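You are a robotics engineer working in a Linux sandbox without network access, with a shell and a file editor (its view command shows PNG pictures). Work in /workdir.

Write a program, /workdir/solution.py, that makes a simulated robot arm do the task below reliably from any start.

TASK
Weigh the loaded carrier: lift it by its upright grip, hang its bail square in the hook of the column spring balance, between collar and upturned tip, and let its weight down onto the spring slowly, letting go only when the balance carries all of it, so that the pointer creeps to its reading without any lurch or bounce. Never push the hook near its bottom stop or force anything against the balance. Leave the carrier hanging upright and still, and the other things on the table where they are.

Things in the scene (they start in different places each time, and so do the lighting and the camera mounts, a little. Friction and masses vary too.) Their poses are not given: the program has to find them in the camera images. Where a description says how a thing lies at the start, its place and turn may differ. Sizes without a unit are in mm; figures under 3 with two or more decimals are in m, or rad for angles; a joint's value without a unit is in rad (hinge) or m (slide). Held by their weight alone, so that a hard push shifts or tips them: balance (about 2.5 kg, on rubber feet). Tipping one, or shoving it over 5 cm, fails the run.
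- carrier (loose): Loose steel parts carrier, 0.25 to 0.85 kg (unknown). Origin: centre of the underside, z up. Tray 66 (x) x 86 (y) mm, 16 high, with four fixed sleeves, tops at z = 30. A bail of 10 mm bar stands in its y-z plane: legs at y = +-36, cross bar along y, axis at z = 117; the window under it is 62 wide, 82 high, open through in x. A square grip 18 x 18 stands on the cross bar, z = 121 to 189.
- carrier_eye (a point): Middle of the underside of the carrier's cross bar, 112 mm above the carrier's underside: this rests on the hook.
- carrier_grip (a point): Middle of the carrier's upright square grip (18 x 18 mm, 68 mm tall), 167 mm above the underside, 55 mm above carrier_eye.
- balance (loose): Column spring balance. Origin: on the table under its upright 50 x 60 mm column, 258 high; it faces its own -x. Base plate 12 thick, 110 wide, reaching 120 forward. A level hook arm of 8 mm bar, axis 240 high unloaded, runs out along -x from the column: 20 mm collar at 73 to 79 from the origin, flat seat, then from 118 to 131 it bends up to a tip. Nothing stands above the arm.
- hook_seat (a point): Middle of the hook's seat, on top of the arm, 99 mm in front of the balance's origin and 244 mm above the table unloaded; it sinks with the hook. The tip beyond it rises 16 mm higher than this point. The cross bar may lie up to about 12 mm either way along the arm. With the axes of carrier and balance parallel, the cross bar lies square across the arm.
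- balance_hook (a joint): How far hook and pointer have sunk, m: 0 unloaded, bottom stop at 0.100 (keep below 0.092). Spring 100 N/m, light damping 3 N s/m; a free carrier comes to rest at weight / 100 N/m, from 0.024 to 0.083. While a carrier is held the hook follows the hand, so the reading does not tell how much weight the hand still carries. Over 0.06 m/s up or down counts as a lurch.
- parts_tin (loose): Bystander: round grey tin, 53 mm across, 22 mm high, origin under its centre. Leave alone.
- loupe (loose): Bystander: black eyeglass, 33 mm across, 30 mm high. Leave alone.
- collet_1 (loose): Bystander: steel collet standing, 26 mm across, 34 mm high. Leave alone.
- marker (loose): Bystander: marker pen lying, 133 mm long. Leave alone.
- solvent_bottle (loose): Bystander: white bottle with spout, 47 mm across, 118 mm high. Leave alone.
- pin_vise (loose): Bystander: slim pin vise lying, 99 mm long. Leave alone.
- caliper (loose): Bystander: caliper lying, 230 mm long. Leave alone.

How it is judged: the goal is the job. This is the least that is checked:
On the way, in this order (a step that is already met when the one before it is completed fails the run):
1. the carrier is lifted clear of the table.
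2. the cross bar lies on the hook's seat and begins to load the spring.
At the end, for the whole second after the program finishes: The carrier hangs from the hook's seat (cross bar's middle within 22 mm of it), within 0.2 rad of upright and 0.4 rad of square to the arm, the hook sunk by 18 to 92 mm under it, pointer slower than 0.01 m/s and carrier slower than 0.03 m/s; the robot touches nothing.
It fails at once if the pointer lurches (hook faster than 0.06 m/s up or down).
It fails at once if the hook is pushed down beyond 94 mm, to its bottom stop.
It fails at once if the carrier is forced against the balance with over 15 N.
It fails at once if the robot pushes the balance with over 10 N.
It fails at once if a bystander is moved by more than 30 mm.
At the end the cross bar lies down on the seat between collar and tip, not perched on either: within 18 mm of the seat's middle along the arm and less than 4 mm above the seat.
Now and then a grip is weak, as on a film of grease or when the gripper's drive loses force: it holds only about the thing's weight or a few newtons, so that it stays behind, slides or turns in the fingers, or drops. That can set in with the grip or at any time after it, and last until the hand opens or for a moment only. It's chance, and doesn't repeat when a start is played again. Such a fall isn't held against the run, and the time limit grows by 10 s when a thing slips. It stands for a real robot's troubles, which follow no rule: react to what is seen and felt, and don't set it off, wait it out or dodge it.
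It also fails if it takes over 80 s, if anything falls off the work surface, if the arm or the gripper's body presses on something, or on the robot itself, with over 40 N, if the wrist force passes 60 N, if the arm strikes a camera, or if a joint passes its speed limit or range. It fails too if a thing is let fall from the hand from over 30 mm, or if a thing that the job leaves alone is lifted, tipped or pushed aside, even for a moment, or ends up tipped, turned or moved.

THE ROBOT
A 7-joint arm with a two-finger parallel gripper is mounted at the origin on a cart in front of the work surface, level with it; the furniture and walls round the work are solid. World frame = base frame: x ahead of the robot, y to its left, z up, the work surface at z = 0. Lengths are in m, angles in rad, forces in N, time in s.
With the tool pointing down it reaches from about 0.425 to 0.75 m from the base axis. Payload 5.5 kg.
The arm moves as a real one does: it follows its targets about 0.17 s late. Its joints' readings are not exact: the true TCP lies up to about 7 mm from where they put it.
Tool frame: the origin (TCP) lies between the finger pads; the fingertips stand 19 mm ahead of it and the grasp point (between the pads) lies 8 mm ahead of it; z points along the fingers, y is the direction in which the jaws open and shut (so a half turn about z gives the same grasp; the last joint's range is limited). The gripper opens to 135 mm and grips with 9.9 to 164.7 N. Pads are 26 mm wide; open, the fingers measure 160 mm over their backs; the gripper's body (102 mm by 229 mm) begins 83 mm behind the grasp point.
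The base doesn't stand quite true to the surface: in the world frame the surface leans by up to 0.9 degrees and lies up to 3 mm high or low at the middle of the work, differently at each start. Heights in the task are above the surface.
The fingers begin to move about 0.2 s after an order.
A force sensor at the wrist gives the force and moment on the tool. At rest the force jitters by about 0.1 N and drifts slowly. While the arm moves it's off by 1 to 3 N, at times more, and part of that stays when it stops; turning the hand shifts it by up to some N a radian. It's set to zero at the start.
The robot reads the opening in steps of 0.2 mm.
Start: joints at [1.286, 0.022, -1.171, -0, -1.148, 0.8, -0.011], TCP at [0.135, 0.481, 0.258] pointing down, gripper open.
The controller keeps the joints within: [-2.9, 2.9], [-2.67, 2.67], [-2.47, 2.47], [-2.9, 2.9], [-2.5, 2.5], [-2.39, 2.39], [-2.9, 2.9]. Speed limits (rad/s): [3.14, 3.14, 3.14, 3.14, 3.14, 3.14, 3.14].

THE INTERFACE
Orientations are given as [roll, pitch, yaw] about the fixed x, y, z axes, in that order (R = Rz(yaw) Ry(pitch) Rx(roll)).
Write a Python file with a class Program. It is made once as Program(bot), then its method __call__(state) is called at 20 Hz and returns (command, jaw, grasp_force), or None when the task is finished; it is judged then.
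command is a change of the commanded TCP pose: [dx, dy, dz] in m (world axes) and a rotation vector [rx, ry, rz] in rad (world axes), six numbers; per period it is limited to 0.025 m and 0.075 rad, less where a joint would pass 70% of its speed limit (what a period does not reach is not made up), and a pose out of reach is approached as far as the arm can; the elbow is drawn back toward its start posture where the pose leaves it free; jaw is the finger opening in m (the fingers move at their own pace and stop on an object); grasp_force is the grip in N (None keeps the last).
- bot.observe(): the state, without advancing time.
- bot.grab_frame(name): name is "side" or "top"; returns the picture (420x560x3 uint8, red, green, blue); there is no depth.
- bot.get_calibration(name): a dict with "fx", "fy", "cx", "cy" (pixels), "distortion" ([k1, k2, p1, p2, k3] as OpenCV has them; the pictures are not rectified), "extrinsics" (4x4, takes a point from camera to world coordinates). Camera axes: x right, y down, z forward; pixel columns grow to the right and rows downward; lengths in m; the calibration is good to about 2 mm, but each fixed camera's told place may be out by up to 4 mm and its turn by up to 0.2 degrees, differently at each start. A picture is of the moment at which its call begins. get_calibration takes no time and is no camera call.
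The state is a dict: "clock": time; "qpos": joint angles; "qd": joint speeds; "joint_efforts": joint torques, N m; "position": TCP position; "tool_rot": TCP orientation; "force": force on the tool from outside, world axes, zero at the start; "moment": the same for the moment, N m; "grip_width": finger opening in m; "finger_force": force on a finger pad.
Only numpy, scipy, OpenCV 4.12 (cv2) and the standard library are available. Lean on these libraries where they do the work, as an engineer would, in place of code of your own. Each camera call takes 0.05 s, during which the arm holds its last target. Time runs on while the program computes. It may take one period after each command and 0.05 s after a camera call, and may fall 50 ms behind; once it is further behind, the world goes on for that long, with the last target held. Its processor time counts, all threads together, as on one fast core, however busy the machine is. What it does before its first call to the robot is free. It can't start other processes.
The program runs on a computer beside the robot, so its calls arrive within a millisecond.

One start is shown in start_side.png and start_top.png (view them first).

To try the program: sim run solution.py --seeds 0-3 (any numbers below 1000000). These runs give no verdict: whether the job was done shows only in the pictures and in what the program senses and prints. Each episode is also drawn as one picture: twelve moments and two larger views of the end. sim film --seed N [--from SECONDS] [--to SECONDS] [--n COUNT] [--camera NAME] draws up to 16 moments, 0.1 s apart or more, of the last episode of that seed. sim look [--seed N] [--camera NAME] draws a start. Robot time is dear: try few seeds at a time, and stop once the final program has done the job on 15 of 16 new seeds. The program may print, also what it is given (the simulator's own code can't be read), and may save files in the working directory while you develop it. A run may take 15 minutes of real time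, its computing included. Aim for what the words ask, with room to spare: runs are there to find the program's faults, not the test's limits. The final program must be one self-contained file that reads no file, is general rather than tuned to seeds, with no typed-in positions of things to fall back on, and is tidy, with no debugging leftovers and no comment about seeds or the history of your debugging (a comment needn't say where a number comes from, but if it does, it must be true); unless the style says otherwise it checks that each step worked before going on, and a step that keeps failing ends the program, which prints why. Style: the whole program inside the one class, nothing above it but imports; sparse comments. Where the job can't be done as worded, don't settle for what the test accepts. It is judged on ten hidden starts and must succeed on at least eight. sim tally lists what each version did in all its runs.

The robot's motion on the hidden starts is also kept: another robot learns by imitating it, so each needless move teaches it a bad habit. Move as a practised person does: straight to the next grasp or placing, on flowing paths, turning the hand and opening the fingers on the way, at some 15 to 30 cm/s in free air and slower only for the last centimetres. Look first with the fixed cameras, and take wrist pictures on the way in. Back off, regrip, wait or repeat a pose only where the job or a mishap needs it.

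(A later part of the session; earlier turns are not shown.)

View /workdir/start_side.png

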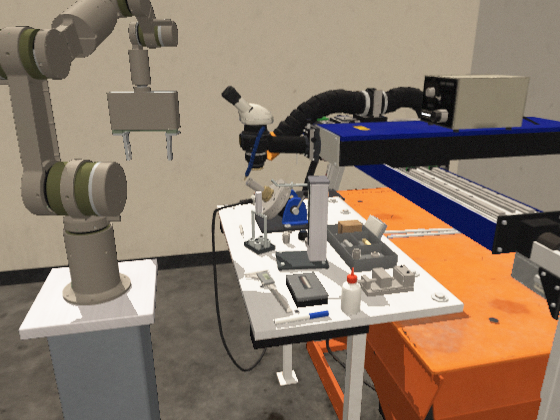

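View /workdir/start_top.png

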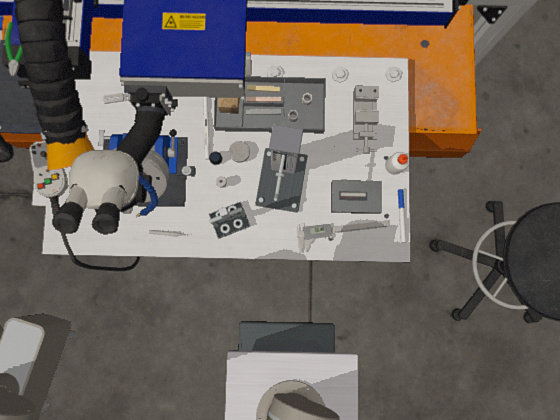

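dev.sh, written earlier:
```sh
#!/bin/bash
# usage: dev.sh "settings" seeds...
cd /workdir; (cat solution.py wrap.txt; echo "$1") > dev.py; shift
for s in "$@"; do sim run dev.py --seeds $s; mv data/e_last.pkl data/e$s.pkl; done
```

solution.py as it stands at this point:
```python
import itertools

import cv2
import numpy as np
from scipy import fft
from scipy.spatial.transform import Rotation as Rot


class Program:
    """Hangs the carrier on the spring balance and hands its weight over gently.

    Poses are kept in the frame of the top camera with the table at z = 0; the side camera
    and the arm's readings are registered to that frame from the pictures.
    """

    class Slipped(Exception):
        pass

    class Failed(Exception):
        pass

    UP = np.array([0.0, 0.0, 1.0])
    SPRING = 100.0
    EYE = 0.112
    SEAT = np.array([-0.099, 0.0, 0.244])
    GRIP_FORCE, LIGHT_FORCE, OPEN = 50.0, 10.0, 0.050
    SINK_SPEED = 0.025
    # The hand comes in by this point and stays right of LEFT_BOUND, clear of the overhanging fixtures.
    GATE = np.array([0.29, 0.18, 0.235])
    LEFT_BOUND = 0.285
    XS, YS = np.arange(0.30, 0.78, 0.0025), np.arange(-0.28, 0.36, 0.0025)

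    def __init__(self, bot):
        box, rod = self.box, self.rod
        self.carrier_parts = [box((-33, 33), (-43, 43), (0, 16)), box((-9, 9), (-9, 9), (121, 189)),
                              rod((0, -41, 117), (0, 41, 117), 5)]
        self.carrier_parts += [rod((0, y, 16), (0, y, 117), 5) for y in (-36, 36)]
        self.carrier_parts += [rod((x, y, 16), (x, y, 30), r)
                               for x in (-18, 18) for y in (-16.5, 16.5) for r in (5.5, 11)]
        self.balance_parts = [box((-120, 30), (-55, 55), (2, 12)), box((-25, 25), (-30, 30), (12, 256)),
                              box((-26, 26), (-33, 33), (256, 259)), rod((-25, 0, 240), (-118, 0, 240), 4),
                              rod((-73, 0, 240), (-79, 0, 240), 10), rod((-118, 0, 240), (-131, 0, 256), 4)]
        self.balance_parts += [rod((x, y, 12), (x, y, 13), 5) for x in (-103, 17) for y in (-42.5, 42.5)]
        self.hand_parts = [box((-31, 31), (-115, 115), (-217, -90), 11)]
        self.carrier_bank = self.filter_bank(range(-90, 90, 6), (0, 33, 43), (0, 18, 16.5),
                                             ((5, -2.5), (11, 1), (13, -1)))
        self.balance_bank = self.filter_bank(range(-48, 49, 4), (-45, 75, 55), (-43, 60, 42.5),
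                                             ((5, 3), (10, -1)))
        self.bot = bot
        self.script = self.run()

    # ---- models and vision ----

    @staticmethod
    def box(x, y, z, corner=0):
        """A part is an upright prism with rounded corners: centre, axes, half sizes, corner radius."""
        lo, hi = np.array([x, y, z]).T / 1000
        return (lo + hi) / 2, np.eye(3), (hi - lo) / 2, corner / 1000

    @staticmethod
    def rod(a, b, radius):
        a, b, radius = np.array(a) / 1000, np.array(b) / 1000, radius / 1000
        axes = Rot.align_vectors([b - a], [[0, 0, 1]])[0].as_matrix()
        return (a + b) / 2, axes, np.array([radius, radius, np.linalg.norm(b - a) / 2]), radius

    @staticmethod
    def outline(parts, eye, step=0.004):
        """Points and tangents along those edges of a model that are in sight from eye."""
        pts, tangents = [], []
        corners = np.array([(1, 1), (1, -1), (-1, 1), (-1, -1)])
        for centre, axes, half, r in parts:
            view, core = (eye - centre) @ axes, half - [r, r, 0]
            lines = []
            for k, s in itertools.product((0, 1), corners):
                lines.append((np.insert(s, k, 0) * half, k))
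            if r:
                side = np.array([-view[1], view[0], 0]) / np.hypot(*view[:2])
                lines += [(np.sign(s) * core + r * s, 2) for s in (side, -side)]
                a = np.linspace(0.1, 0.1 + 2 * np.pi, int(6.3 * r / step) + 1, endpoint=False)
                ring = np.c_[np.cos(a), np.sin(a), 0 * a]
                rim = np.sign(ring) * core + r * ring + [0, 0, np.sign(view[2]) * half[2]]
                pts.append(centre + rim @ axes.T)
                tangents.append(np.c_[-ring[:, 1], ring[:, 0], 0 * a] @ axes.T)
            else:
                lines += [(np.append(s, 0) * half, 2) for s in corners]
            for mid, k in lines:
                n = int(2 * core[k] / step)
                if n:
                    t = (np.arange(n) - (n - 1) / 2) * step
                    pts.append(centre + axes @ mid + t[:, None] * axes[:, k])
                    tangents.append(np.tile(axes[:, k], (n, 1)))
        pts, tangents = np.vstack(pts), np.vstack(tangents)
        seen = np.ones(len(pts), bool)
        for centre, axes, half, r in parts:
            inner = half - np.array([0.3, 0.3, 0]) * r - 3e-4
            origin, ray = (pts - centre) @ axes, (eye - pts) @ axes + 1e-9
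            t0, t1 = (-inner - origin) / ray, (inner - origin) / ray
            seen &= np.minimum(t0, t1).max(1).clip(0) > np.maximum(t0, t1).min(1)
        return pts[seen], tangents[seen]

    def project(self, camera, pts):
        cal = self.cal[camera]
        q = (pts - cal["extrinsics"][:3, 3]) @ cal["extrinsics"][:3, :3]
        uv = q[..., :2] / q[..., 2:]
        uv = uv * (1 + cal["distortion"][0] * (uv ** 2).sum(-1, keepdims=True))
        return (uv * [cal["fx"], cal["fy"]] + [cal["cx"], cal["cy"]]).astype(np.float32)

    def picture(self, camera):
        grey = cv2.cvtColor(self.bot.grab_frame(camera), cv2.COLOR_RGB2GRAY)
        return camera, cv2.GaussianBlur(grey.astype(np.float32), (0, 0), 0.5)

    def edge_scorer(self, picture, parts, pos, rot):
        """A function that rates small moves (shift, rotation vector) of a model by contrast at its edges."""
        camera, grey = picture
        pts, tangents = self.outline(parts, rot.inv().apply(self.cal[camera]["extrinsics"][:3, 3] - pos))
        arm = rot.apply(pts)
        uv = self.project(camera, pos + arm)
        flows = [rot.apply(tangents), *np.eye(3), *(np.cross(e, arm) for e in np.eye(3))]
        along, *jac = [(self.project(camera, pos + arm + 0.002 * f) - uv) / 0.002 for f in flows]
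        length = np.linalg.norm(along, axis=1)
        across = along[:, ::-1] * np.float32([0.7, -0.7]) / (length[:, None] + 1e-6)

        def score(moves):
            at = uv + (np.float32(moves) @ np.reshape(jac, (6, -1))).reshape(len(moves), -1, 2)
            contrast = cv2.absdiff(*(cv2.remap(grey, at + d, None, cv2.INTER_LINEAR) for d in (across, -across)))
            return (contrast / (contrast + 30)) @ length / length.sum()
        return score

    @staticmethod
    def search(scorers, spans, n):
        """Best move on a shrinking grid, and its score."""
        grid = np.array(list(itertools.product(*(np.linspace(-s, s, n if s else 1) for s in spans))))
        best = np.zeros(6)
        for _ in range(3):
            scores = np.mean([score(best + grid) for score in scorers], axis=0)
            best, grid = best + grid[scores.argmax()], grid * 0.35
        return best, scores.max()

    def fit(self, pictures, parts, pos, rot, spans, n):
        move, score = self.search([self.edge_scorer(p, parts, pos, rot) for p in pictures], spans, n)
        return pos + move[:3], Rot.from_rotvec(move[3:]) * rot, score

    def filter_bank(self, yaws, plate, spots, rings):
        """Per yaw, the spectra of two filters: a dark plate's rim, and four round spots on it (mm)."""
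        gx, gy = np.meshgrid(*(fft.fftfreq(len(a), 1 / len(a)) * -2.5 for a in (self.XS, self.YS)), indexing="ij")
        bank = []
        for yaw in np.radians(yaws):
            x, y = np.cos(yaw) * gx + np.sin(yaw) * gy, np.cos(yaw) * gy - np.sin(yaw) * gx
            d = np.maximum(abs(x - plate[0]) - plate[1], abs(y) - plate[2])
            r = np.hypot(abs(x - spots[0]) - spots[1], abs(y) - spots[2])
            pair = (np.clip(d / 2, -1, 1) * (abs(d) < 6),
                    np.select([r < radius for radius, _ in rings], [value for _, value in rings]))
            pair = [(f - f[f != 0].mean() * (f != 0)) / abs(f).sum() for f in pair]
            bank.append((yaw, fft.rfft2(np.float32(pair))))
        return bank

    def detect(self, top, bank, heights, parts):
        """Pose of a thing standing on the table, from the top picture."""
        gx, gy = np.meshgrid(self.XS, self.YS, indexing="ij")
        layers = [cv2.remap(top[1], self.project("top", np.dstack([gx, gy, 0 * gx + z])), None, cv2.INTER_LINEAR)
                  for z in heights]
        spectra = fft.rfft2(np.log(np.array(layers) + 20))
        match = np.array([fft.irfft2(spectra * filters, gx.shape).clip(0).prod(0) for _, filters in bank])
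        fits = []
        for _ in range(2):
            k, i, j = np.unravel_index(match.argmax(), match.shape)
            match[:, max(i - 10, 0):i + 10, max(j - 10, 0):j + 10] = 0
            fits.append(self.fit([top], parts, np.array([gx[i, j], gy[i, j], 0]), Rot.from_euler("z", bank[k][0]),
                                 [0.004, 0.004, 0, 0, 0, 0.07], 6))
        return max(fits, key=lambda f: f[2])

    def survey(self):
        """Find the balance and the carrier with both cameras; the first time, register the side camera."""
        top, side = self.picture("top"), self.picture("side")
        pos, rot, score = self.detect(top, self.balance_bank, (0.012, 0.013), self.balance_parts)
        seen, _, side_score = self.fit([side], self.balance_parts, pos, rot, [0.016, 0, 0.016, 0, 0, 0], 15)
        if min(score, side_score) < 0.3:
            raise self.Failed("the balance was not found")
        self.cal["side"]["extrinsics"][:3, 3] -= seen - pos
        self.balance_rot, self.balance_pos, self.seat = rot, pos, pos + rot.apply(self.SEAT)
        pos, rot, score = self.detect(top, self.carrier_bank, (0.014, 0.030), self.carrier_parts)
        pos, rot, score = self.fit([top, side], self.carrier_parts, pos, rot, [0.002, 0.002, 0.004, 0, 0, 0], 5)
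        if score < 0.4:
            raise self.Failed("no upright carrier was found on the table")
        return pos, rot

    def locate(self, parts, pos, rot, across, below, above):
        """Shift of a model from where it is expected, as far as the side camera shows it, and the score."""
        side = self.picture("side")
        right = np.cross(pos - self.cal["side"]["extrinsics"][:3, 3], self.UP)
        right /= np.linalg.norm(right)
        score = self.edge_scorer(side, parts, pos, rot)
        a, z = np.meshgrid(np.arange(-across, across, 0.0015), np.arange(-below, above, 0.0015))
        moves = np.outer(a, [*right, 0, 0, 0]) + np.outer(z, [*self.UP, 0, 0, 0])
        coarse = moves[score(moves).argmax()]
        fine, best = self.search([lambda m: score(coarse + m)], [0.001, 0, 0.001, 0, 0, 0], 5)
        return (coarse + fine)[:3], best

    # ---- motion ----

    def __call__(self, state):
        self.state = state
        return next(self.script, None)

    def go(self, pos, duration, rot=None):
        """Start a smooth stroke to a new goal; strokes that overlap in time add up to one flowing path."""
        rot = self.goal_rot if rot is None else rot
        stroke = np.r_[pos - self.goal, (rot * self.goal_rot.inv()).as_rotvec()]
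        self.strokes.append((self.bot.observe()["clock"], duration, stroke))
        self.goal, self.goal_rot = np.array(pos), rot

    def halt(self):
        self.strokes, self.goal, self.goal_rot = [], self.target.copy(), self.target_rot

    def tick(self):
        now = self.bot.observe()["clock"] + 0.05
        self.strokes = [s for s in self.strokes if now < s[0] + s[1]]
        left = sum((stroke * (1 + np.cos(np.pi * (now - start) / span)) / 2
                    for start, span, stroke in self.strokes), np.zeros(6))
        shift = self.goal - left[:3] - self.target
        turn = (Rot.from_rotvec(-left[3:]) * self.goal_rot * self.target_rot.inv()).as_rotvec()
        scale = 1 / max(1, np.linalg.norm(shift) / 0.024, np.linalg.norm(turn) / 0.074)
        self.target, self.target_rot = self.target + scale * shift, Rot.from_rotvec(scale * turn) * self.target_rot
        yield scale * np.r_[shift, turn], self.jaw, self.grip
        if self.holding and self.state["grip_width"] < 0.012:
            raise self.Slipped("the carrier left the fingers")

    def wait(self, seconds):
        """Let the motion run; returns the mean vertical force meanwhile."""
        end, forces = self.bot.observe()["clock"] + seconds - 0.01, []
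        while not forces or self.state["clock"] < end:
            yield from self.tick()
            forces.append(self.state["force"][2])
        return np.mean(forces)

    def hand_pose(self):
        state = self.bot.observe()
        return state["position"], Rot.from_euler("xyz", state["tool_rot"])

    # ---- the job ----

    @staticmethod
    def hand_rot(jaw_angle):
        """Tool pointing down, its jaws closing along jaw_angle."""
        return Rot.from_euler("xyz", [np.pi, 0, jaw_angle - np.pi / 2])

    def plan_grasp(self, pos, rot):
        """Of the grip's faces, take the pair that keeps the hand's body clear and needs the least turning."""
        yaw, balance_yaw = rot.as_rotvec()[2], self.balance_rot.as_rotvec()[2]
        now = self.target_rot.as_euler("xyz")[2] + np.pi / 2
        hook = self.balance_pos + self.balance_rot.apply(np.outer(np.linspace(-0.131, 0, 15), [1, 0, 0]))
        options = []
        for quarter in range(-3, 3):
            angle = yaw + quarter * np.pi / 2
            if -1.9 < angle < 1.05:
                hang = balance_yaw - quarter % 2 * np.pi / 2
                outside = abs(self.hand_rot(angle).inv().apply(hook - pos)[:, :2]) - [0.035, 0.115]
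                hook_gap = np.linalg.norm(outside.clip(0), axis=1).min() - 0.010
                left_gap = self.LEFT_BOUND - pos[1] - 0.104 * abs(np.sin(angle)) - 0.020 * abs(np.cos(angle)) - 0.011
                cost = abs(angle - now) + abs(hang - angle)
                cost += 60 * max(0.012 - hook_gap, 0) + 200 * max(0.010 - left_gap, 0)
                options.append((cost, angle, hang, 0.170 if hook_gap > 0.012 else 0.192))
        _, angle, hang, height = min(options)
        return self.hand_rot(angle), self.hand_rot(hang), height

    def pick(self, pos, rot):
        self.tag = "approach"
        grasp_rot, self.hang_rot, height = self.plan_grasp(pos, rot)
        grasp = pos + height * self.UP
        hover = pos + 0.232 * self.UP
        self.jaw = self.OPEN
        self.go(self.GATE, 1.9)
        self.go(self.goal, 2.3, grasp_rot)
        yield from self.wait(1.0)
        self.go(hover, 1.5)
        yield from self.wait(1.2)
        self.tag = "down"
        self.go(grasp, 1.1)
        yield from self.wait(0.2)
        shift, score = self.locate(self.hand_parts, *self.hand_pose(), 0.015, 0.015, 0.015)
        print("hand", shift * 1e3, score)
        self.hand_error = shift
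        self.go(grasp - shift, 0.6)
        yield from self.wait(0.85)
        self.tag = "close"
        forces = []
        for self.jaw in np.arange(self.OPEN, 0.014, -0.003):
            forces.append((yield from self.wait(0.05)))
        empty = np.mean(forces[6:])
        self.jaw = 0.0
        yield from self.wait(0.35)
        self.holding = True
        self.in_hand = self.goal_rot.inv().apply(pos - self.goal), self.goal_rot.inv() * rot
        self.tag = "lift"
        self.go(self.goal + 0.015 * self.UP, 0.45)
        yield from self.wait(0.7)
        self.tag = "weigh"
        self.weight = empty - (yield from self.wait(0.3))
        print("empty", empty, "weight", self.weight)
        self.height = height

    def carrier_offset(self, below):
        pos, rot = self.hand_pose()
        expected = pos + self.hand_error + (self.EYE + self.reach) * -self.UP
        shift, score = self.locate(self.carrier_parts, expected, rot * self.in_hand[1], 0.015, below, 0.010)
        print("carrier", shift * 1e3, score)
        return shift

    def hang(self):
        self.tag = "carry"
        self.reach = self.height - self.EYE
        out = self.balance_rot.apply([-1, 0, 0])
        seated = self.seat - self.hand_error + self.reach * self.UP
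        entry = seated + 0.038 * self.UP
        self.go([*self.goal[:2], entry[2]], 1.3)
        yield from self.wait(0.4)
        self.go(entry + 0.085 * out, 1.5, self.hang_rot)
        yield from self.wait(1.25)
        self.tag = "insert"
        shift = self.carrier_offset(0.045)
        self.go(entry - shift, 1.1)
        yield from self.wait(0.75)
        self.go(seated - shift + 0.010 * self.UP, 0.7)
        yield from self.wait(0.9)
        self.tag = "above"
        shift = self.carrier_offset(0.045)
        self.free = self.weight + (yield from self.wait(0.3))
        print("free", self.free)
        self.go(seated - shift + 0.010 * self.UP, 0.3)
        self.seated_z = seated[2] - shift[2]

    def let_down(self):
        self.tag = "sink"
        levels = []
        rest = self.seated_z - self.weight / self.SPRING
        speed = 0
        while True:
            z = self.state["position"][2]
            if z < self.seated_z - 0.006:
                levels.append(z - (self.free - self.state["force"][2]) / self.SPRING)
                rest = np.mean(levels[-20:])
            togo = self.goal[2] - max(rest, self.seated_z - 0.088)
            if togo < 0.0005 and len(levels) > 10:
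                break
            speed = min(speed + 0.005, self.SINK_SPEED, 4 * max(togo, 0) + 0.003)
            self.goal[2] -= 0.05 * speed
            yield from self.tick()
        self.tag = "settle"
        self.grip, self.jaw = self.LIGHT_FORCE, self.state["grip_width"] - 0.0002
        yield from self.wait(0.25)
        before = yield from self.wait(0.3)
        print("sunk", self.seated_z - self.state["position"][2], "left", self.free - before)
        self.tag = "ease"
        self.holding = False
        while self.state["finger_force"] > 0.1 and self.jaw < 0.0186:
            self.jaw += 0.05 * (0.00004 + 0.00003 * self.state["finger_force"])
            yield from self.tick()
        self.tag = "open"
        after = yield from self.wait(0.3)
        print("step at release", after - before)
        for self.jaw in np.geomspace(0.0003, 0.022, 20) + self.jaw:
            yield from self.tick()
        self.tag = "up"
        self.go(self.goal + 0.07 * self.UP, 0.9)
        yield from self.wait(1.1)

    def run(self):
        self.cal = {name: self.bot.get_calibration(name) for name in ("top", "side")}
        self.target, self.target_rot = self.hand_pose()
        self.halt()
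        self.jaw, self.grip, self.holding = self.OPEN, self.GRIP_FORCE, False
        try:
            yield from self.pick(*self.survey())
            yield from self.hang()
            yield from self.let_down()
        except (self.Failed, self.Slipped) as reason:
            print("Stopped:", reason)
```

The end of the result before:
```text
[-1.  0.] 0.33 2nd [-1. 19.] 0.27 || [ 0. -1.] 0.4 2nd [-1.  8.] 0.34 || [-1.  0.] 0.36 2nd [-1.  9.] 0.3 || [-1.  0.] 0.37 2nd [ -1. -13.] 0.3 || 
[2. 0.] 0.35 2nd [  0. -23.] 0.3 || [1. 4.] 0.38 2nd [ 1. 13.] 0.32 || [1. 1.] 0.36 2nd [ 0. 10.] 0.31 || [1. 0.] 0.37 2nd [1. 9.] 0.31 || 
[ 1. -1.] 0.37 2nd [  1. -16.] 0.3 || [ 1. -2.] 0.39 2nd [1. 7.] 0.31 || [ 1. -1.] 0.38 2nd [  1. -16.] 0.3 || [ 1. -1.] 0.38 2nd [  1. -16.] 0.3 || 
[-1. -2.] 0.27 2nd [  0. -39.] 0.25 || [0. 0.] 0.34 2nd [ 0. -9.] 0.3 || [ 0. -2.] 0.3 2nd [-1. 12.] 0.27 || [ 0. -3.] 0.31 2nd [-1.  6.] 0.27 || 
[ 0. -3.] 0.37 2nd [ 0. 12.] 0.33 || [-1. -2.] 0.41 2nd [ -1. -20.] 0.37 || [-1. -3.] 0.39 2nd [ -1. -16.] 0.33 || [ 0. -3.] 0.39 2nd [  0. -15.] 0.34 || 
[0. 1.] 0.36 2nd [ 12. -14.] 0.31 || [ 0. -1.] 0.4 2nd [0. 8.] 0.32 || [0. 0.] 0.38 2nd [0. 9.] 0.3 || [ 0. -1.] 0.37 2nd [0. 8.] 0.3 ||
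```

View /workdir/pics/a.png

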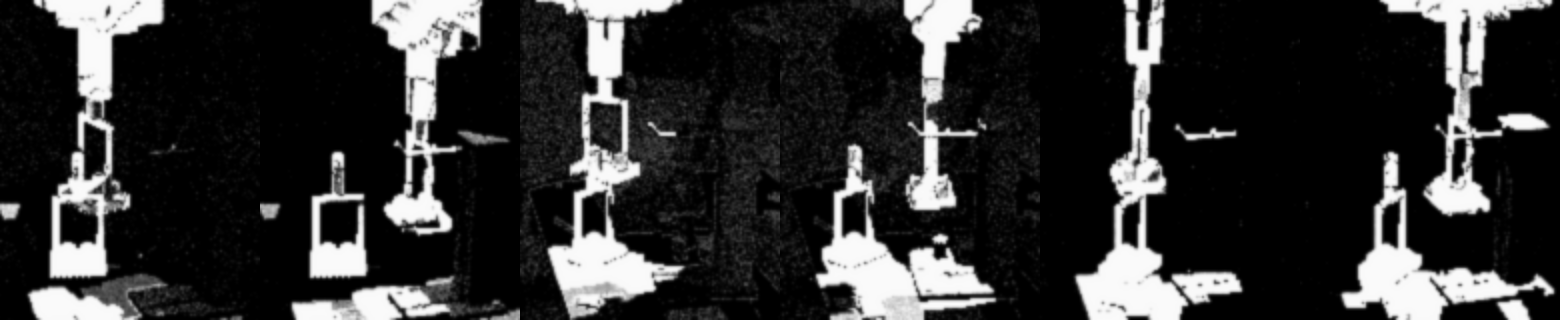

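```bash
cd /workdir; python3 - <<'E'
h=open('head.py').read()
a=h.index('    UP = ');b=h.index('    XS, YS')
h=h[:a]+'''    UP = np.array([0.0, 0.0, 1.0])
    SPRING, DAMPING = 100.0, 3.0
    EYE, GRIP_WIDTH = 0.112, 0.018
    SEAT = np.array([-0.099, 0.0, 0.244])
    FIRM, LIGHT, OPEN = 50.0, 10.0, 0.050
    SINK_SPEED, DEEPEST = 0.025, 0.088
    DT, TRIES = 0.05, 4
    # The hand comes in by GATE and keeps its body right of LEFT_BOUND, clear of the overhanging
    # fixtures. At ASIDE the arm is out of the top camera's way.
    GATE, ASIDE = np.array([0.29, 0.18, 0.235]), np.array([0.20, 0.36, 0.245])
    LEFT_BOUND = 0.285
'''+h[b:]
h=h.replace('''        self.bot = bot
''','''        self.bot, self.state = bot, None
''')
open('head.py','w').write(h)
E
cat > tail.py <<'E'

    def find_balance(self, top, side):
        pos, rot, score = self.detect(top, self.balance_bank, (0.012, 0.013), self.balance_parts)
        seen, _, side_score = self.fit([side], self.balance_parts, pos, rot, [0.016, 0, 0.016, 0, 0, 0], 15)
        if min(score, side_score) < 0.3:
            raise self.Failed("the balance was not found")
        self.cal["side"]["extrinsics"][:3, 3] -= seen - pos
        self.balance_pos, self.balance_rot, self.seat = pos, rot, pos + rot.apply(self.SEAT)
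        self.backdrop = side[1]

    def find_carrier(self, top, side, fallen=False):
        parts = self.carrier_parts
        pos, rot, _ = self.detect(top, self.carrier_bank, (0.014, 0.030), parts)
        pos, rot, score = self.fit([top, side], parts, pos, rot, [0.002, 0.002, 0.004, 0, 0, 0], 5)
        if fallen:
            # It may have come to rest with one edge up on something.
            leaning = pos + 0.005 * self.UP, rot
            for spans, n in (([0, 0, 0.006, 0.25, 0.25, 0], 13), ([0.003, 0.003, 0.003, 0.04, 0.04, 0.05], 3)):
                leaning = self.fit([top, side], parts, *leaning[:2], spans, n)
            if leaning[2] > score + 0.03:
                pos, rot, score = leaning
        if score < 0.4:
            raise self.Failed("no standing carrier was found on the table")
        return pos, rot

    def locate(self, parts, pos, rot, below, above, by_change=False):
        """Shift of a model from where it is expected, across the side camera's view and upward, and the score.

        Against clutter, by_change also weighs the edges in what has changed since the first picture.
        """
        side = self.picture("side")
        pictures = [side, ("side", side[1] - self.backdrop)] if by_change else [side]
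        scorers = [self.edge_scorer(p, parts, pos, rot) for p in pictures]
        across = np.cross(pos - self.cal["side"]["extrinsics"][:3, 3], self.UP)
        axes = np.array([[*across / np.linalg.norm(across), 0, 0, 0], [*self.UP, 0, 0, 0]])
        best = np.zeros(6)
        for a, z in ((np.arange(-0.014, 0.015, 0.002), np.arange(-below, above, 0.002)),
                     (np.linspace(-0.0015, 0.0015, 7),) * 2):
            moves = best + np.array(list(itertools.product(a, z))) @ axes
            scores = np.array([score(moves) for score in scorers])
            k = scores.sum(0).argmax()
            best = moves[k]
        return best[:3], scores[-1, k]

    def carrier_shift(self, below, by_change=False):
        """How far the carrier is from where the hand should be holding it."""
        pos, rot = self.hand_pose()
        pos = pos + self.hand_error + rot.apply([0, 0, self.grasp_height])
        shift, score = self.locate(self.carrier_parts, pos, rot * self.rot_in_hand, below, 0.008, by_change)
        print("shift", shift * 1e3, score)
        return shift

    def hook_reading(self):
        """How far the hook has sunk under the hanging carrier; None if no carrier hangs on the seat."""
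        pos = self.seat - self.EYE * self.UP
        shift, score = self.locate(self.carrier_parts, pos, self.balance_rot, 0.096, -0.012, by_change=True)
        print("reading", shift * 1e3, score)
        return -shift[2] if score > 0.25 else None

    # ---- motion ----

    def __call__(self, state):
        self.state = state
        return next(self.script, None)

    def hand_pose(self):
        state = self.bot.observe()
        return state["position"], Rot.from_euler("xyz", state["tool_rot"])

    def go(self, pos, duration, rot=None):
        """Start a smooth stroke to a new goal; strokes that overlap in time add up to one flowing path."""
        rot = self.goal_rot if rot is None else rot
        stroke = np.r_[pos - self.goal, (rot * self.goal_rot.inv()).as_rotvec()]
        self.strokes.append((self.bot.observe()["clock"], duration, stroke))
        self.goal, self.goal_rot = np.array(pos), rot

    def tick(self):
        """Send one period's command and watch the wrist and the fingers."""
        now = self.bot.observe()["clock"] + self.DT
        self.strokes = [s for s in self.strokes if now < s[0] + s[1]]
        left = sum((stroke * (1 + np.cos(np.pi * (now - start) / span)) / 2
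                    for start, span, stroke in self.strokes), np.zeros(6))
        shift = self.goal - left[:3] - self.target
        turn = (Rot.from_rotvec(-left[3:]) * self.goal_rot * self.target_rot.inv()).as_rotvec()
        scale = 1 / max(1, np.linalg.norm(shift) / 0.024, np.linalg.norm(turn) / 0.074)
        self.target, self.target_rot = self.target + scale * shift, Rot.from_rotvec(scale * turn) * self.target_rot
        yield scale * np.r_[shift, turn], self.jaw, self.grip
        if np.linalg.norm(self.state["force"]) > 35:
            raise self.Failed("the hand ran into something")
        if self.holding and self.state["grip_width"] < 0.012:
            self.holding = False
            raise self.Slipped("the carrier left the fingers")

    def wait(self, seconds):
        """Let the motion run; returns the mean vertical force meanwhile."""
        end, forces = self.bot.observe()["clock"] + seconds - 0.01, []
        while not forces or self.state["clock"] < end:
            yield from self.tick()
            forces.append(self.state["force"][2])
        return np.mean(forces)

    def travel(self, pos, rot=None, overlap=0.0):
        """A stroke at an easy pace; returns when all but the share overlap of its time has passed."""
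        turn = 0 if rot is None else (rot * self.goal_rot.inv()).magnitude()
        duration = max(0.6 + np.linalg.norm(pos - self.goal) / 0.25, turn / 1.0)
        self.go(pos, duration, rot)
        yield from self.wait((1 - overlap) * duration)

    # ---- the job ----

    @staticmethod
    def hand_rot(jaw_angle):
        """Tool pointing down, its jaws closing along jaw_angle."""
        return Rot.from_euler("xyz", [np.pi, 0, jaw_angle - np.pi / 2])

    def plan_grasp(self, pos, rot):
        """Of the grip's faces, take the pair that keeps the hand's body clear and needs the least turning."""
        yaw, balance_yaw = rot.as_euler("xyz")[2], self.balance_rot.as_euler("xyz")[2]
        present = self.goal_rot.as_euler("xyz")[2] + np.pi / 2
        top = pos + rot.apply(0.24 * self.UP)
        hook = self.balance_pos + self.balance_rot.apply(np.outer(np.linspace(-0.131, 0, 15), [1, 0, 0]))
        options = []
        for quarter in range(-3, 3):
            angle, hang_angle = yaw + quarter * np.pi / 2, balance_yaw - quarter % 2 * np.pi / 2
            if -1.9 < angle < 1.05:
                outside = abs(self.hand_rot(angle).inv().apply(hook - top)[:, :2]) - [0.035, 0.115]
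                hook_gap = np.linalg.norm(outside.clip(0), axis=1).min() - 0.010
                left_gap = self.LEFT_BOUND - top[1] - 0.104 * abs(np.sin(angle)) - 0.020 * abs(np.cos(angle)) - 0.011
                cost = abs(angle - present) + abs(hang_angle - angle)
                cost += 60 * max(0.012 - hook_gap, 0) + 200 * max(0.010 - left_gap, 0)
                # Close to the hook, a higher hold keeps the body above it.
                options.append((cost, quarter, hang_angle, 0.170 if hook_gap > 0.012 else 0.192))
        _, quarter, hang_angle, self.grasp_height = min(options)
        self.rot_in_hand = self.hand_rot(quarter * np.pi / 2).inv()
        self.grasp_rot, self.hang_rot = rot * self.rot_in_hand.inv(), self.hand_rot(hang_angle)
        self.grasp_axis = rot.apply(self.UP)
        self.grasp = pos + self.grasp_height * self.grasp_axis

    def reach(self):
        """Swing in over the grip and come down on it, correcting the hand's place by sight on the way."""
        self.tag = "approach"
        leg = 0.6 + np.linalg.norm(self.GATE - self.goal) / 0.26
        self.go(self.GATE, leg)
        self.go(self.goal, leg + 0.3, self.grasp_rot)
        yield from self.wait(0.52 * leg)
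        yield from self.travel(self.grasp + (0.232 - self.grasp_height) * self.grasp_axis, overlap=0.18)
        self.tag = "down"
        self.go(self.grasp, 1.0)
        yield from self.wait(0.2)
        self.hand_error, score = self.locate(self.hand_parts, *self.hand_pose(), 0.014, 0.015)
        print("hand", self.hand_error * 1e3, score)
        if score < 0.2:
            raise self.Failed("the hand is not seen where the joints put it")
        self.grasp = self.grasp - self.hand_error
        self.go(self.grasp, 0.5)
        yield from self.wait(0.7)

    def take_hold(self):
        """Close gently, noting the empty hand's force on the way, and check the hold over the first centimetre."""
        self.tag = "close"
        self.grip, forces = self.FIRM, []
        for self.jaw in np.arange(self.OPEN - 0.003, 0.014, -0.003):
            forces.append((yield from self.wait(self.DT)))
        self.empty_force = np.median(forces[-6:])
        self.jaw = 0.0
        yield from self.wait(0.3)
        self.holding = True
        if self.state["finger_force"] < 0.5 * self.FIRM:
            raise self.Slipped("the grip is weak")
        self.tag = "lift"
        self.go(self.grasp + 0.024 * self.UP, 0.6)
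        yield from self.wait(0.5)
        if self.carrier_shift(0.024)[2] < -0.006:
            raise self.Slipped("the carrier stays behind")

    def carry_to_hook(self):
        """Bring the bail in front of the hook, check the hold again, and thread it over the tip."""
        self.tag = "carry"
        self.seated = self.seat - self.hand_error + (self.grasp_height - self.EYE) * self.UP
        over = 0.036 * self.UP
        self.go(np.r_[self.goal[:2], (self.seated + over)[2]], 1.2)
        yield from self.wait(0.3)
        yield from self.travel(self.seated + over + self.balance_rot.apply([-0.080, 0, 0]), self.hang_rot, 0.12)
        self.tag = "insert"
        shift = self.carrier_shift(0.040, by_change=True)
        if np.linalg.norm(shift) > 0.010 or self.state["finger_force"] < 0.5 * self.FIRM:
            raise self.Slipped("the carrier is sliding in the fingers")
        self.seated -= shift
        self.at_hook = True
        self.go(self.seated + over, 1.0)
        yield from self.wait(0.75)

    def let_down(self):
        """Lower until the wrist feels the hand empty. Each newton still carried means 10 mm more to go."""
        self.tag = "sink"
        levels, speed, floor = [], 0.0, self.seated[2] - self.DEEPEST
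        for _ in range(3):
            for _ in range(200):
                carried = self.empty_force - self.state["force"][2] + self.DAMPING * speed
                levels.append(self.state["position"][2] - carried / self.SPRING)
                clear = self.goal[2] - self.seated[2]
                to_go = self.goal[2] - max(np.mean(levels[-14:]), floor)
                if clear < -0.015 and to_go < 0.0005:
                    break
                limit = self.SINK_SPEED + np.clip(clear - 0.008, 0, 0.015)
                speed = min(speed + 0.008, limit if clear > -0.015 else min(limit, 4 * to_go + 0.003))
                self.goal[2] -= speed * self.DT
                yield from self.tick()
            self.tag = "settle"
            yield from self.wait(0.2)
            self.grip, self.jaw = self.LIGHT, self.GRIP_WIDTH - 0.0003
            carried = self.empty_force - (yield from self.wait(0.25))
            print("sunk", self.seated[2] - self.state["position"][2], "left", carried)
            if carried < 0.4 or (self.goal[2] < floor + 0.001 and carried < 1.0):
                return
            levels, speed = [self.state["position"][2] - carried / self.SPRING] * 14, 0.0
        raise self.Failed("the balance does not take the carrier's weight")

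    def let_go(self):
        """Ease the pads off so slowly that any last bit of load creeps over, then open and rise."""
        self.tag = "ease"
        self.holding = False
        while self.state["finger_force"] > 0.15 and self.jaw < self.GRIP_WIDTH + 0.00015:
            self.jaw += self.DT * (0.00004 + 0.00003 * self.state["finger_force"])
            yield from self.tick()
        self.tag = "open"
        rate = 0.00005
        while self.jaw < 0.040:
            rate = min(1.4 * rate, 0.008 if self.state["finger_force"] > 0.02 else 0.06)
            self.jaw += self.DT * rate
            yield from self.tick()
        self.tag = "up"
        yield from self.travel(self.goal + 0.065 * self.UP)

    def confirm(self):
        """Watch until the carrier hangs still; False if it is not on the hook."""
        self.tag = "confirm"
        readings = []
        for _ in range(60):
            yield from self.wait(self.DT)
            readings.append(self.hook_reading())
            recent = [r for r in readings[-4:] if r is not None]
            if len(readings) >= 4 and not recent:
                return False
            if len(recent) == 4 and np.ptp(recent) < 0.0012:
                print(f"The carrier hangs still; the balance reads {self.SPRING * np.mean(recent):.1f} N.")
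                return True
        raise self.Failed("the carrier does not come to rest on the hook")

    def put_back(self):
        """Stand a badly held carrier where it was taken from."""
        self.tag = "back"
        if np.linalg.norm((self.goal - self.grasp)[:2]) > 0.005:
            yield from self.travel(np.r_[self.grasp[:2], self.goal[2]], self.grasp_rot, 0.3)
            yield from self.travel(self.grasp + 0.045 * self.UP)
        if self.goal[2] > self.grasp[2] + 0.001:
            slid = np.clip(-self.carrier_shift(0.040)[2], 0, self.goal[2] - self.grasp[2])
            yield from self.travel(self.grasp + (slid + 0.001) * self.UP, overlap=0.2)
            self.grip = 1.5 * self.LIGHT
            yield from self.wait(0.3)
        self.holding = False

    def recover(self):
        """After a slip, get the open hand round the grip again; False if the carrier fell onto the hook."""
        try:
            if self.holding:
                yield from self.put_back()
        except self.Slipped as slip:
            print(f"Slip: {slip}.")
        self.tag = "recover"
        self.jaw = self.OPEN
        yield from self.wait(0.4)
        if np.linalg.norm((self.goal - self.grasp)[:2]) < 0.005:
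            shift, score = self.locate(self.carrier_parts, *self.stand, 0.012, 0.012)
            print("stand", shift * 1e3, score)
            if score > 0.35 and np.linalg.norm(shift) < 0.004 and self.grasp_axis[2] > 0.999:
                yield from self.travel(self.grasp - [0, 0, 0] + shift * [1, 1, 0])
                return True
        yield from self.travel(np.r_[self.goal[:2], max(self.goal[2], 0.33 if self.at_hook else 0.25)], overlap=0.3)
        if self.at_hook and (yield from self.confirm()):
            return False
        self.at_hook = False
        yield from self.travel(self.GATE, self.hand_rot(-0.3), 0.45)
        yield from self.travel(self.ASIDE)
        self.stand = self.find_carrier(self.picture("top"), self.picture("side"), fallen=True)
        self.plan_grasp(*self.stand)
        yield from self.reach()
        return True

    def weigh(self):
        top, side = self.picture("top"), self.picture("side")
        self.find_balance(top, side)
        self.stand = self.find_carrier(top, side)
        self.plan_grasp(*self.stand)
        yield from self.reach()
        for _ in range(self.TRIES):
            try:
                yield from self.take_hold()
                yield from self.carry_to_hook()
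                yield from self.let_down()
                yield from self.let_go()
                if (yield from self.confirm()):
                    return
                raise self.Failed("the carrier is not seen on the hook")
            except self.Slipped as slip:
                print(f"Slip: {slip}.")
            if not (yield from self.recover()):
                return
        raise self.Failed("the grip keeps slipping")

    def run(self):
        self.cal = {name: self.bot.get_calibration(name) for name in ("top", "side")}
        self.target, self.target_rot = self.hand_pose()
        self.strokes, self.goal, self.goal_rot = [], self.target.copy(), self.target_rot
        self.jaw, self.grip = self.OPEN, self.FIRM
        self.holding = self.at_hook = False
        try:
            yield from self.weigh()
        except self.Failed as reason:
            print(f"Stopped: {reason}.")
E
sed -i 's/self.grasp - \[0, 0, 0\] + shift/self.grasp + shift/' tail.py
cat head.py tail.py > solution.py
python3 - <<'E'
w=open('wrap.txt').read()
a=w.index('    def extra');b=w.index('    def __call__')
w=w[:a]+'''    def extra(s):
        s.tag='after';s.holding=False
        yield from s.travel(np.r_[s.goal[:2],.36],overlap=.4)
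        yield from s.travel(np.array([.27,.25,.33]),s.hand_rot(-.3),.2)
        yield from s.wait(.3)
        top,side=s.picture('top'),s.picture('side')
        r=s.hook_reading()
        if r is None: return
        # pose about the eye
        parts=[(c-[0,0,.112],a,h,q) for c,a,h,q in s.carrier_parts]
        p,R=s.seat-[0,0,r],s.balance_rot
        for sp,n in (([.006,.006,0,.12,0,0],11),([.002,.002,.002,.03,.03,.05],4),([.001,.001,.001,.02,.02,.03],4)):
            p,R,sc=s.fit([top,side],parts,p,R,sp,n)
        print('FINAL eye-seat mm',s.balance_rot.inv().apply(p-s.seat)*1e3,'rot',(s.balance_rot.inv()*R).as_rotvec(),sc)
'''+w[b:]
open('wrap.txt','w').write(w)
E
cat > t7.py <<'E'
# offline kinematic clearance check of the planned paths
from solution import *
import builtins
rng=np.random.default_rng(0)
class Bot:
    def observe(s): return s.st
    def get_calibration(s,n): return {}
bot=Bot();P=Program(bot);builtins_print=print
import solution;solution.print=lambda *a:None
def line(a,b,r): return np.c_[np.linspace(a,b,25),np.full(25,r)]
micro=np.vstack([line((.455,.355,.183),(.48,.298,.285),.009),line((.48,.298,.285),(.515,.31,.36),.009),line((.407,.335,.485),(.46,.335,.43),.024),line((.407,.415,.485),(.46,.41,.43),.024),line((.5,.37,.3),(.5,.37,.4),.065),line((.53,.36,.3),(.66,.3,.3),.028)])
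def dist(pts,pos,rot,lo,hi,r=0):
    q=rot.inv().apply(pts[:,:3]-pos);lo=np.array(lo)+[r,r,0];hi=np.array(hi)-[r,r,0]
    return (np.linalg.norm(np.maximum(np.maximum(lo-q,q-hi),0),axis=1)-pts[:,3]-r).min()
R=[]
while len(R)<300:
    c=np.array([rng.uniform(.435,.51),rng.uniform(.085,.2),0]);cy=rng.uniform(-1.57,1.57)
    b=np.array([rng.uniform(.61,.66),rng.uniform(-.04,.045),0]);by=rng.uniform(-.25,.25);Rb=Rot.from_euler('z',by);Rc=Rot.from_euler('z',cy)
    if dist(np.r_[c,.06][None],b,Rb,[-.12,-.055,-1],[.03,.055,1])<0: continue
    hook=np.vstack([line((0,0,.24),(-.118,0,.24),.004),line((-.118,0,.24),(-.131,0,.256),.004),[(-.076,0,.24,.01)],line((-.026,-.033,.259),(-.026,.033,.259),0)]);hook[:,:3]=b+Rb.apply(hook[:,:3])
    def fb(*a): P.balance_pos,P.balance_rot,P.seat=b,Rb,b+Rb.apply(P.SEAT)
    def loc(*a,**k): bot.st['clock']+=.05;return np.zeros(3),1
    P.picture=lambda n:None;P.find_balance=fb;P.find_carrier=lambda *a:(c,Rc);P.locate=loc;P.script=P.run();P.tag=''
    bot.st=dict(clock=0,position=np.array([.135,.481,.258]),tool_rot=[np.pi,0,-1.8446],force=np.array([0,0,0.]),grip_width=.018,finger_force=50)
    m=dict(micro=1,body=1,finger=1,bail=1,r=1,v=0)
    while True:
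        cmd=P(bot.st);p,r=P.target,P.target_rot
        m['v']=max(m['v'],np.linalg.norm(p-bot.st['position'])*20) if P.tag=='carry' else m['v']
        bot.st=dict(bot.st,clock=bot.st['clock']+.05,position=p.copy(),tool_rot=r.as_euler('xyz'))
        m['micro']=min(m['micro'],dist(micro,p,r,[-.031,-.115,-.217],[.031,.115,-.075],.011));m['r']=min(m['r'],np.hypot(*p[:2]))
        m['body']=min(m['body'],dist(hook,p,r,[-.035,-.115,-.217],[.035,.115,-.075],.011))
        if P.tag in('approach','down'):
            g=np.array([[*(c+Rc.apply([x,y,z])),0] for x in(-.009,.009) for y in(-.009,.009) for z in (.17,.18,.189)])
            for s in(1,-1): m['finger']=min(m['finger'],dist(g,p,r,[-.013,s*.031-.006,-.08],[.013,s*.031+.006,.019]))
        if P.holding:
            pc=p+r.apply([0,0,P.grasp_height]);rc=r*P.rot_in_hand
            if P.tag=='sink' and pc[2]+.112<.26: break
            for lo,hi in(([-.005,.031,0],[.005,.041,.12]),([-.005,-.041,0],[.005,-.031,.12]),([-.005,-.041,.112],[.005,.041,.122]),([-.033,-.043,0],[.033,.043,.03])): m['bail']=min(m['bail'],dist(hook,pc,rc,lo,hi))
    R.append([*m.values(),P.grasp_height,*c[:2],cy,P.grasp_rot.as_euler('xyz')[2]+np.pi/2,bot.st['clock']])
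R=np.array(R);np.set_printoptions(precision=3,suppress=True,linewidth=150)
print(list(m));print(np.percentile(R,[0,2,10,50,90,100],axis=0))
for k in(0,1,3):print(R[np.argsort(R[:,k])[:4]])
print((R[:,6]>.18).mean())
E
python3 t7.py
```

```text
['micro', 'body', 'finger', 'bail', 'r', 'v']
[[ 0.014 -0.004  0.016  0.001  0.362  0.189  0.17   0.435  0.086 -1.561 -1.522  6.8  ]
 [ 0.023  0.004  0.016  0.011  0.363  0.192  0.17   0.436  0.088 -1.528 -1.234  6.95 ]
 [ 0.029  0.022  0.016  0.015  0.365  0.201  0.17   0.441  0.102 -1.34  -0.889  7.1  ]
 [ 0.045  0.072  0.016  0.016  0.369  0.248  0.17   0.468  0.15  -0.016 -0.168  7.35 ]
 [ 0.063  0.121  0.016  0.016  0.371  0.261  0.17   0.502  0.19   1.224  0.468  7.8  ]
 [ 0.073  0.121  0.016  0.016  0.372  0.263  0.192  0.51   0.199  1.568  1.045  8.15 ]]
[[ 0.014  0.121  0.016  0.016  0.371  0.262  0.17   0.48   0.198  0.648  0.648  7.6  ]
 [ 0.023  0.121  0.016  0.016  0.371  0.197  0.17   0.458  0.19  -0.977  0.593  8.15 ]
 [ 0.023  0.121  0.016  0.016  0.371  0.256  0.17   0.465  0.191  0.588  0.588  7.35 ]
 [ 0.023  0.121  0.016  0.016  0.37   0.26   0.17   0.477  0.174  0.665  0.665  7.45 ]]
[[ 0.069 -0.004  0.016  0.016  0.362  0.197  0.192  0.441  0.088 -0.894 -0.894  6.85 ]
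 [ 0.061 -0.004  0.016  0.016  0.364  0.208  0.192  0.468  0.091 -0.564 -0.564  6.95 ]
 [ 0.067 -0.003  0.016  0.016  0.364  0.231  0.192  0.477  0.088 -0.816 -0.816  7.15 ]
 [ 0.068 -0.002  0.016  0.016  0.368  0.234  0.192  0.469  0.135 -0.848 -0.848  7.1  ]]
[[ 0.047  0.036  0.016  0.001  0.364  0.221  0.17   0.503  0.086  1.511 -0.06   7.6  ]
 [ 0.04   0.065  0.016  0.002  0.367  0.213  0.17   0.494  0.119 -1.393  0.178  7.7  ]
 [ 0.052  0.035  0.016  0.006  0.369  0.253  0.17   0.506  0.148  1.324 -0.247  7.4  ]
 [ 0.042  0.107  0.016  0.009  0.368  0.257  0.17   0.491  0.144 -1.502  0.068  7.6  ]]
0.08666666666666667
```

```bash
cd /workdir; python3 - <<'E'
t=open('tail.py').read()
old=t[t.index('        self.go(np.r_[self.goal[:2], (self.seated + over)[2]], 1.2)'):t.index('        self.tag = "insert"')]
t=t.replace(old,'''        inward = self.balance_rot.apply([1, 0, 0])
        entry = self.seated + over - 0.080 * inward
        # Rising, the carrier also draws back to pass in front of the hook's tip.
        self.raised = np.r_[self.goal[:2], entry[2]] - max((self.goal - entry) @ inward, 0) * inward
        self.go(self.raised, 1.2)
        yield from self.wait(0.3)
        yield from self.travel(entry, self.hang_rot, 0.12)
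''')
t=t.replace("self.travel(np.r_[self.grasp[:2], self.goal[2]], self.grasp_rot, 0.3)","self.travel(self.raised, self.grasp_rot, 0.3)")
open('tail.py','w').write(t)
E
cat head.py tail.py > solution.py; sed -i 's/-pts\[:,3\]-r).min()/-pts[:,3]-r).min()/; s/lo=np.array(lo)+\[r,r,0\];hi=np.array(hi)-\[r,r,0\]/lo=np.array(lo)+r;hi=np.array(hi)-r/' t7.py; python3 t7.py; ./dev.sh "AFTER=1;SNAP={}" 1 2 5 8
```

```text
['micro', 'body', 'finger', 'bail', 'r', 'v']
[[ 0.015  0.007  0.016  0.013  0.362  0.189  0.17   0.435  0.086 -1.561 -1.522  6.8  ]
 [ 0.027  0.012  0.016  0.016  0.363  0.192  0.17   0.436  0.088 -1.528 -1.234  6.95 ]
 [ 0.033  0.026  0.016  0.016  0.365  0.201  0.17   0.441  0.102 -1.34  -0.889  7.1  ]
 [ 0.049  0.072  0.016  0.016  0.369  0.248  0.17   0.468  0.15  -0.016 -0.168  7.35 ]
 [ 0.067  0.132  0.016  0.016  0.371  0.267  0.17   0.502  0.19   1.224  0.468  7.755]
 [ 0.076  0.132  0.016  0.016  0.372  0.28   0.192  0.51   0.199  1.568  1.045  8.15 ]]
[[ 0.015  0.132  0.016  0.016  0.371  0.275  0.17   0.48   0.198  0.648  0.648  7.55 ]
 [ 0.024  0.132  0.016  0.016  0.371  0.197  0.17   0.458  0.19  -0.977  0.593  8.15 ]
 [ 0.024  0.131  0.016  0.016  0.371  0.256  0.17   0.465  0.191  0.588  0.588  7.35 ]
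 [ 0.024  0.078  0.016  0.016  0.37   0.267  0.17   0.503  0.166 -0.921 -0.921  7.55 ]]
[[ 0.072  0.007  0.016  0.016  0.362  0.197  0.192  0.441  0.088 -0.894 -0.894  6.85 ]
 [ 0.064  0.007  0.016  0.016  0.364  0.208  0.192  0.468  0.091 -0.564 -0.564  6.95 ]
 [ 0.07   0.008  0.016  0.016  0.364  0.231  0.192  0.477  0.088 -0.816 -0.816  7.15 ]
 [ 0.071  0.008  0.016  0.016  0.368  0.234  0.192  0.469  0.135 -0.848 -0.848  7.1  ]]
[[ 0.051  0.026  0.016  0.013  0.366  0.192  0.17   0.441  0.122  1.499 -0.072  7.6  ]
 [ 0.057  0.024  0.016  0.014  0.367  0.192  0.192  0.486  0.127  1.29  -0.281  7.55 ]
 [ 0.038  0.076  0.016  0.016  0.367  0.192  0.17   0.487  0.13  -1.146  0.425  8.1  ]
 [ 0.044  0.074  0.016  0.016  0.367  0.193  0.17   0.495  0.113 -1.378  0.193  8.05 ]]
0.08666666666666667
seed 1: ran (29.46 s, 0.86 s of it while the program computed)
  peaks (forces smoothed over 0.04 s; joint_speed as a share of its limit): {'wrist_N': 30.84, 'joint_speed': 0.39}
  printed:
    hand [-3.94  0.66  5.5 ] 0.45750418
    shift [  3.45  -0.62 -12.  ] 0.47164094
    Slip: the carrier stays behind.
    shift [  3.94  -0.7  -15.  ] 0.4788411
    stand [ 5.41 -0.96  1.5 ] 0.4929067
    hand [-3.94  0.69  5.5 ] 0.4550553
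    shift [ 1.97 -0.36  1.5 ] 0.44241905
    shift [0. 0. 1.] 0.431771
    sunk 0.05941473234104272 left 0.12292821696438506
    reading [  0.97  -0.25 -57.5 ] 0.5338706
    reading [  1.45  -0.37 -56.5 ] 0.53678465
    reading [  1.45  -0.37 -56.  ] 0.5345925
    reading [  1.45  -0.37 -56.5 ] 0.5366685
    reading [  0.97  -0.25 -57.5 ] 0.532763
    reading [  0.97  -0.25 -56.5 ] 0.53460705
    reading [  1.45  -0.37 -57.  ] 0.5356289
    The carrier hangs still; the balance reads 5.7 N.
    reading [  1.45  -0.37 -57.  ] 0.54677206
    FINAL eye-seat mm [  2.56   0.18 -58.19] rot [ 0.    0.02 -0.  ] 0.47886038
seed 1 drawn, picture: /workdir/pics/film_17_1.png
1 run
seed 2: ran (20.81 s, 0.61 s of it while the program computed)
  peaks (forces smoothed over 0.04 s; joint_speed as a share of its limit): {'wrist_N': 6.41, 'joint_speed': 0.27}
  printed:
    hand [ 2.96 -0.5   1.5 ] 0.47247225
    shift [ 1.48 -0.27  0.  ] 0.47289228
    shift [ 0.49 -0.09 -1.  ] 0.47928736
    sunk 0.05702274619008402 left 0.08454522265356107
    reading [  1.94  -0.49 -54.  ] 0.50146276
    reading [  1.94  -0.49 -54.  ] 0.498967
    reading [  1.45  -0.37 -54.5 ] 0.502774
    reading [  1.45  -0.37 -54.5 ] 0.5025437
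    The carrier hangs still; the balance reads 5.4 N.
    reading [  1.45  -0.37 -54.5 ] 0.50318986
    FINAL eye-seat mm [  2.69  -3.01 -55.54] rot [ 0.03  0.01 -0.01] 0.4972292
seed 2 drawn, picture: /workdir/pics/film_18_2.png
1 run
seed 5: ran (19.6 s, 0.6 s of it while the program computed)
  peaks (forces smoothed over 0.04 s; joint_speed as a share of its limit): {'wrist_N': 5.76, 'joint_speed': 0.43}
  printed:
    hand [-0.99  0.14  0.5 ] 0.38778967
    shift [ 0.99 -0.15  2.5 ] 0.47626048
    shift [0.  0.  1.5] 0.42586952
    sunk 0.042579392049495235 left 0.20590409734499393
    reading [  0.    0.  -46.5] 0.4720297
    reading [  0.    0.  -46.5] 0.47372615
    reading [  0.    0.  -46.5] 0.4725252
    reading [  0.    0.  -46.5] 0.4737707
    The carrier hangs still; the balance reads 4.6 N.
    reading [  0.97  -0.25 -47.5 ] 0.49909925
    FINAL eye-seat mm [  0.54  -1.35 -45.76] rot [ 0.01 -0.   -0.02] 0.51558733
seed 5 drawn, picture: /workdir/pics/film_19_5.png
1 run
seed 8: ran (19.21 s, 0.51 s of it while the program computed)
  peaks (forces smoothed over 0.04 s; joint_speed as a share of its limit): {'wrist_N': 5.94, 'joint_speed': 0.44}
  printed:
    hand [-0.99  0.17  3.  ] 0.39773595
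    shift [ 0.49 -0.09  0.  ] 0.45316648
    shift [-0.49  0.09  1.  ] 0.42525733
    sunk 0.0438298216002897 left 0.119523586676346
    reading [  1.94  -0.5  -44.5 ] 0.47571468
    reading [  1.94  -0.5  -44.5 ] 0.4750863
    reading [  1.94  -0.5  -44.5 ] 0.47446686
    reading [  1.94  -0.5  -44.5 ] 0.47409564
    The carrier hangs still; the balance reads 4.4 N.
    reading [  1.94  -0.5  -44.  ] 0.48650837
    FINAL eye-seat mm [  2.55  -0.48 -44.56] rot [-0.01  0.02  0.  ] 0.5146919
seed 8 drawn, picture: /workdir/pics/film_20_8.png
1 run
```

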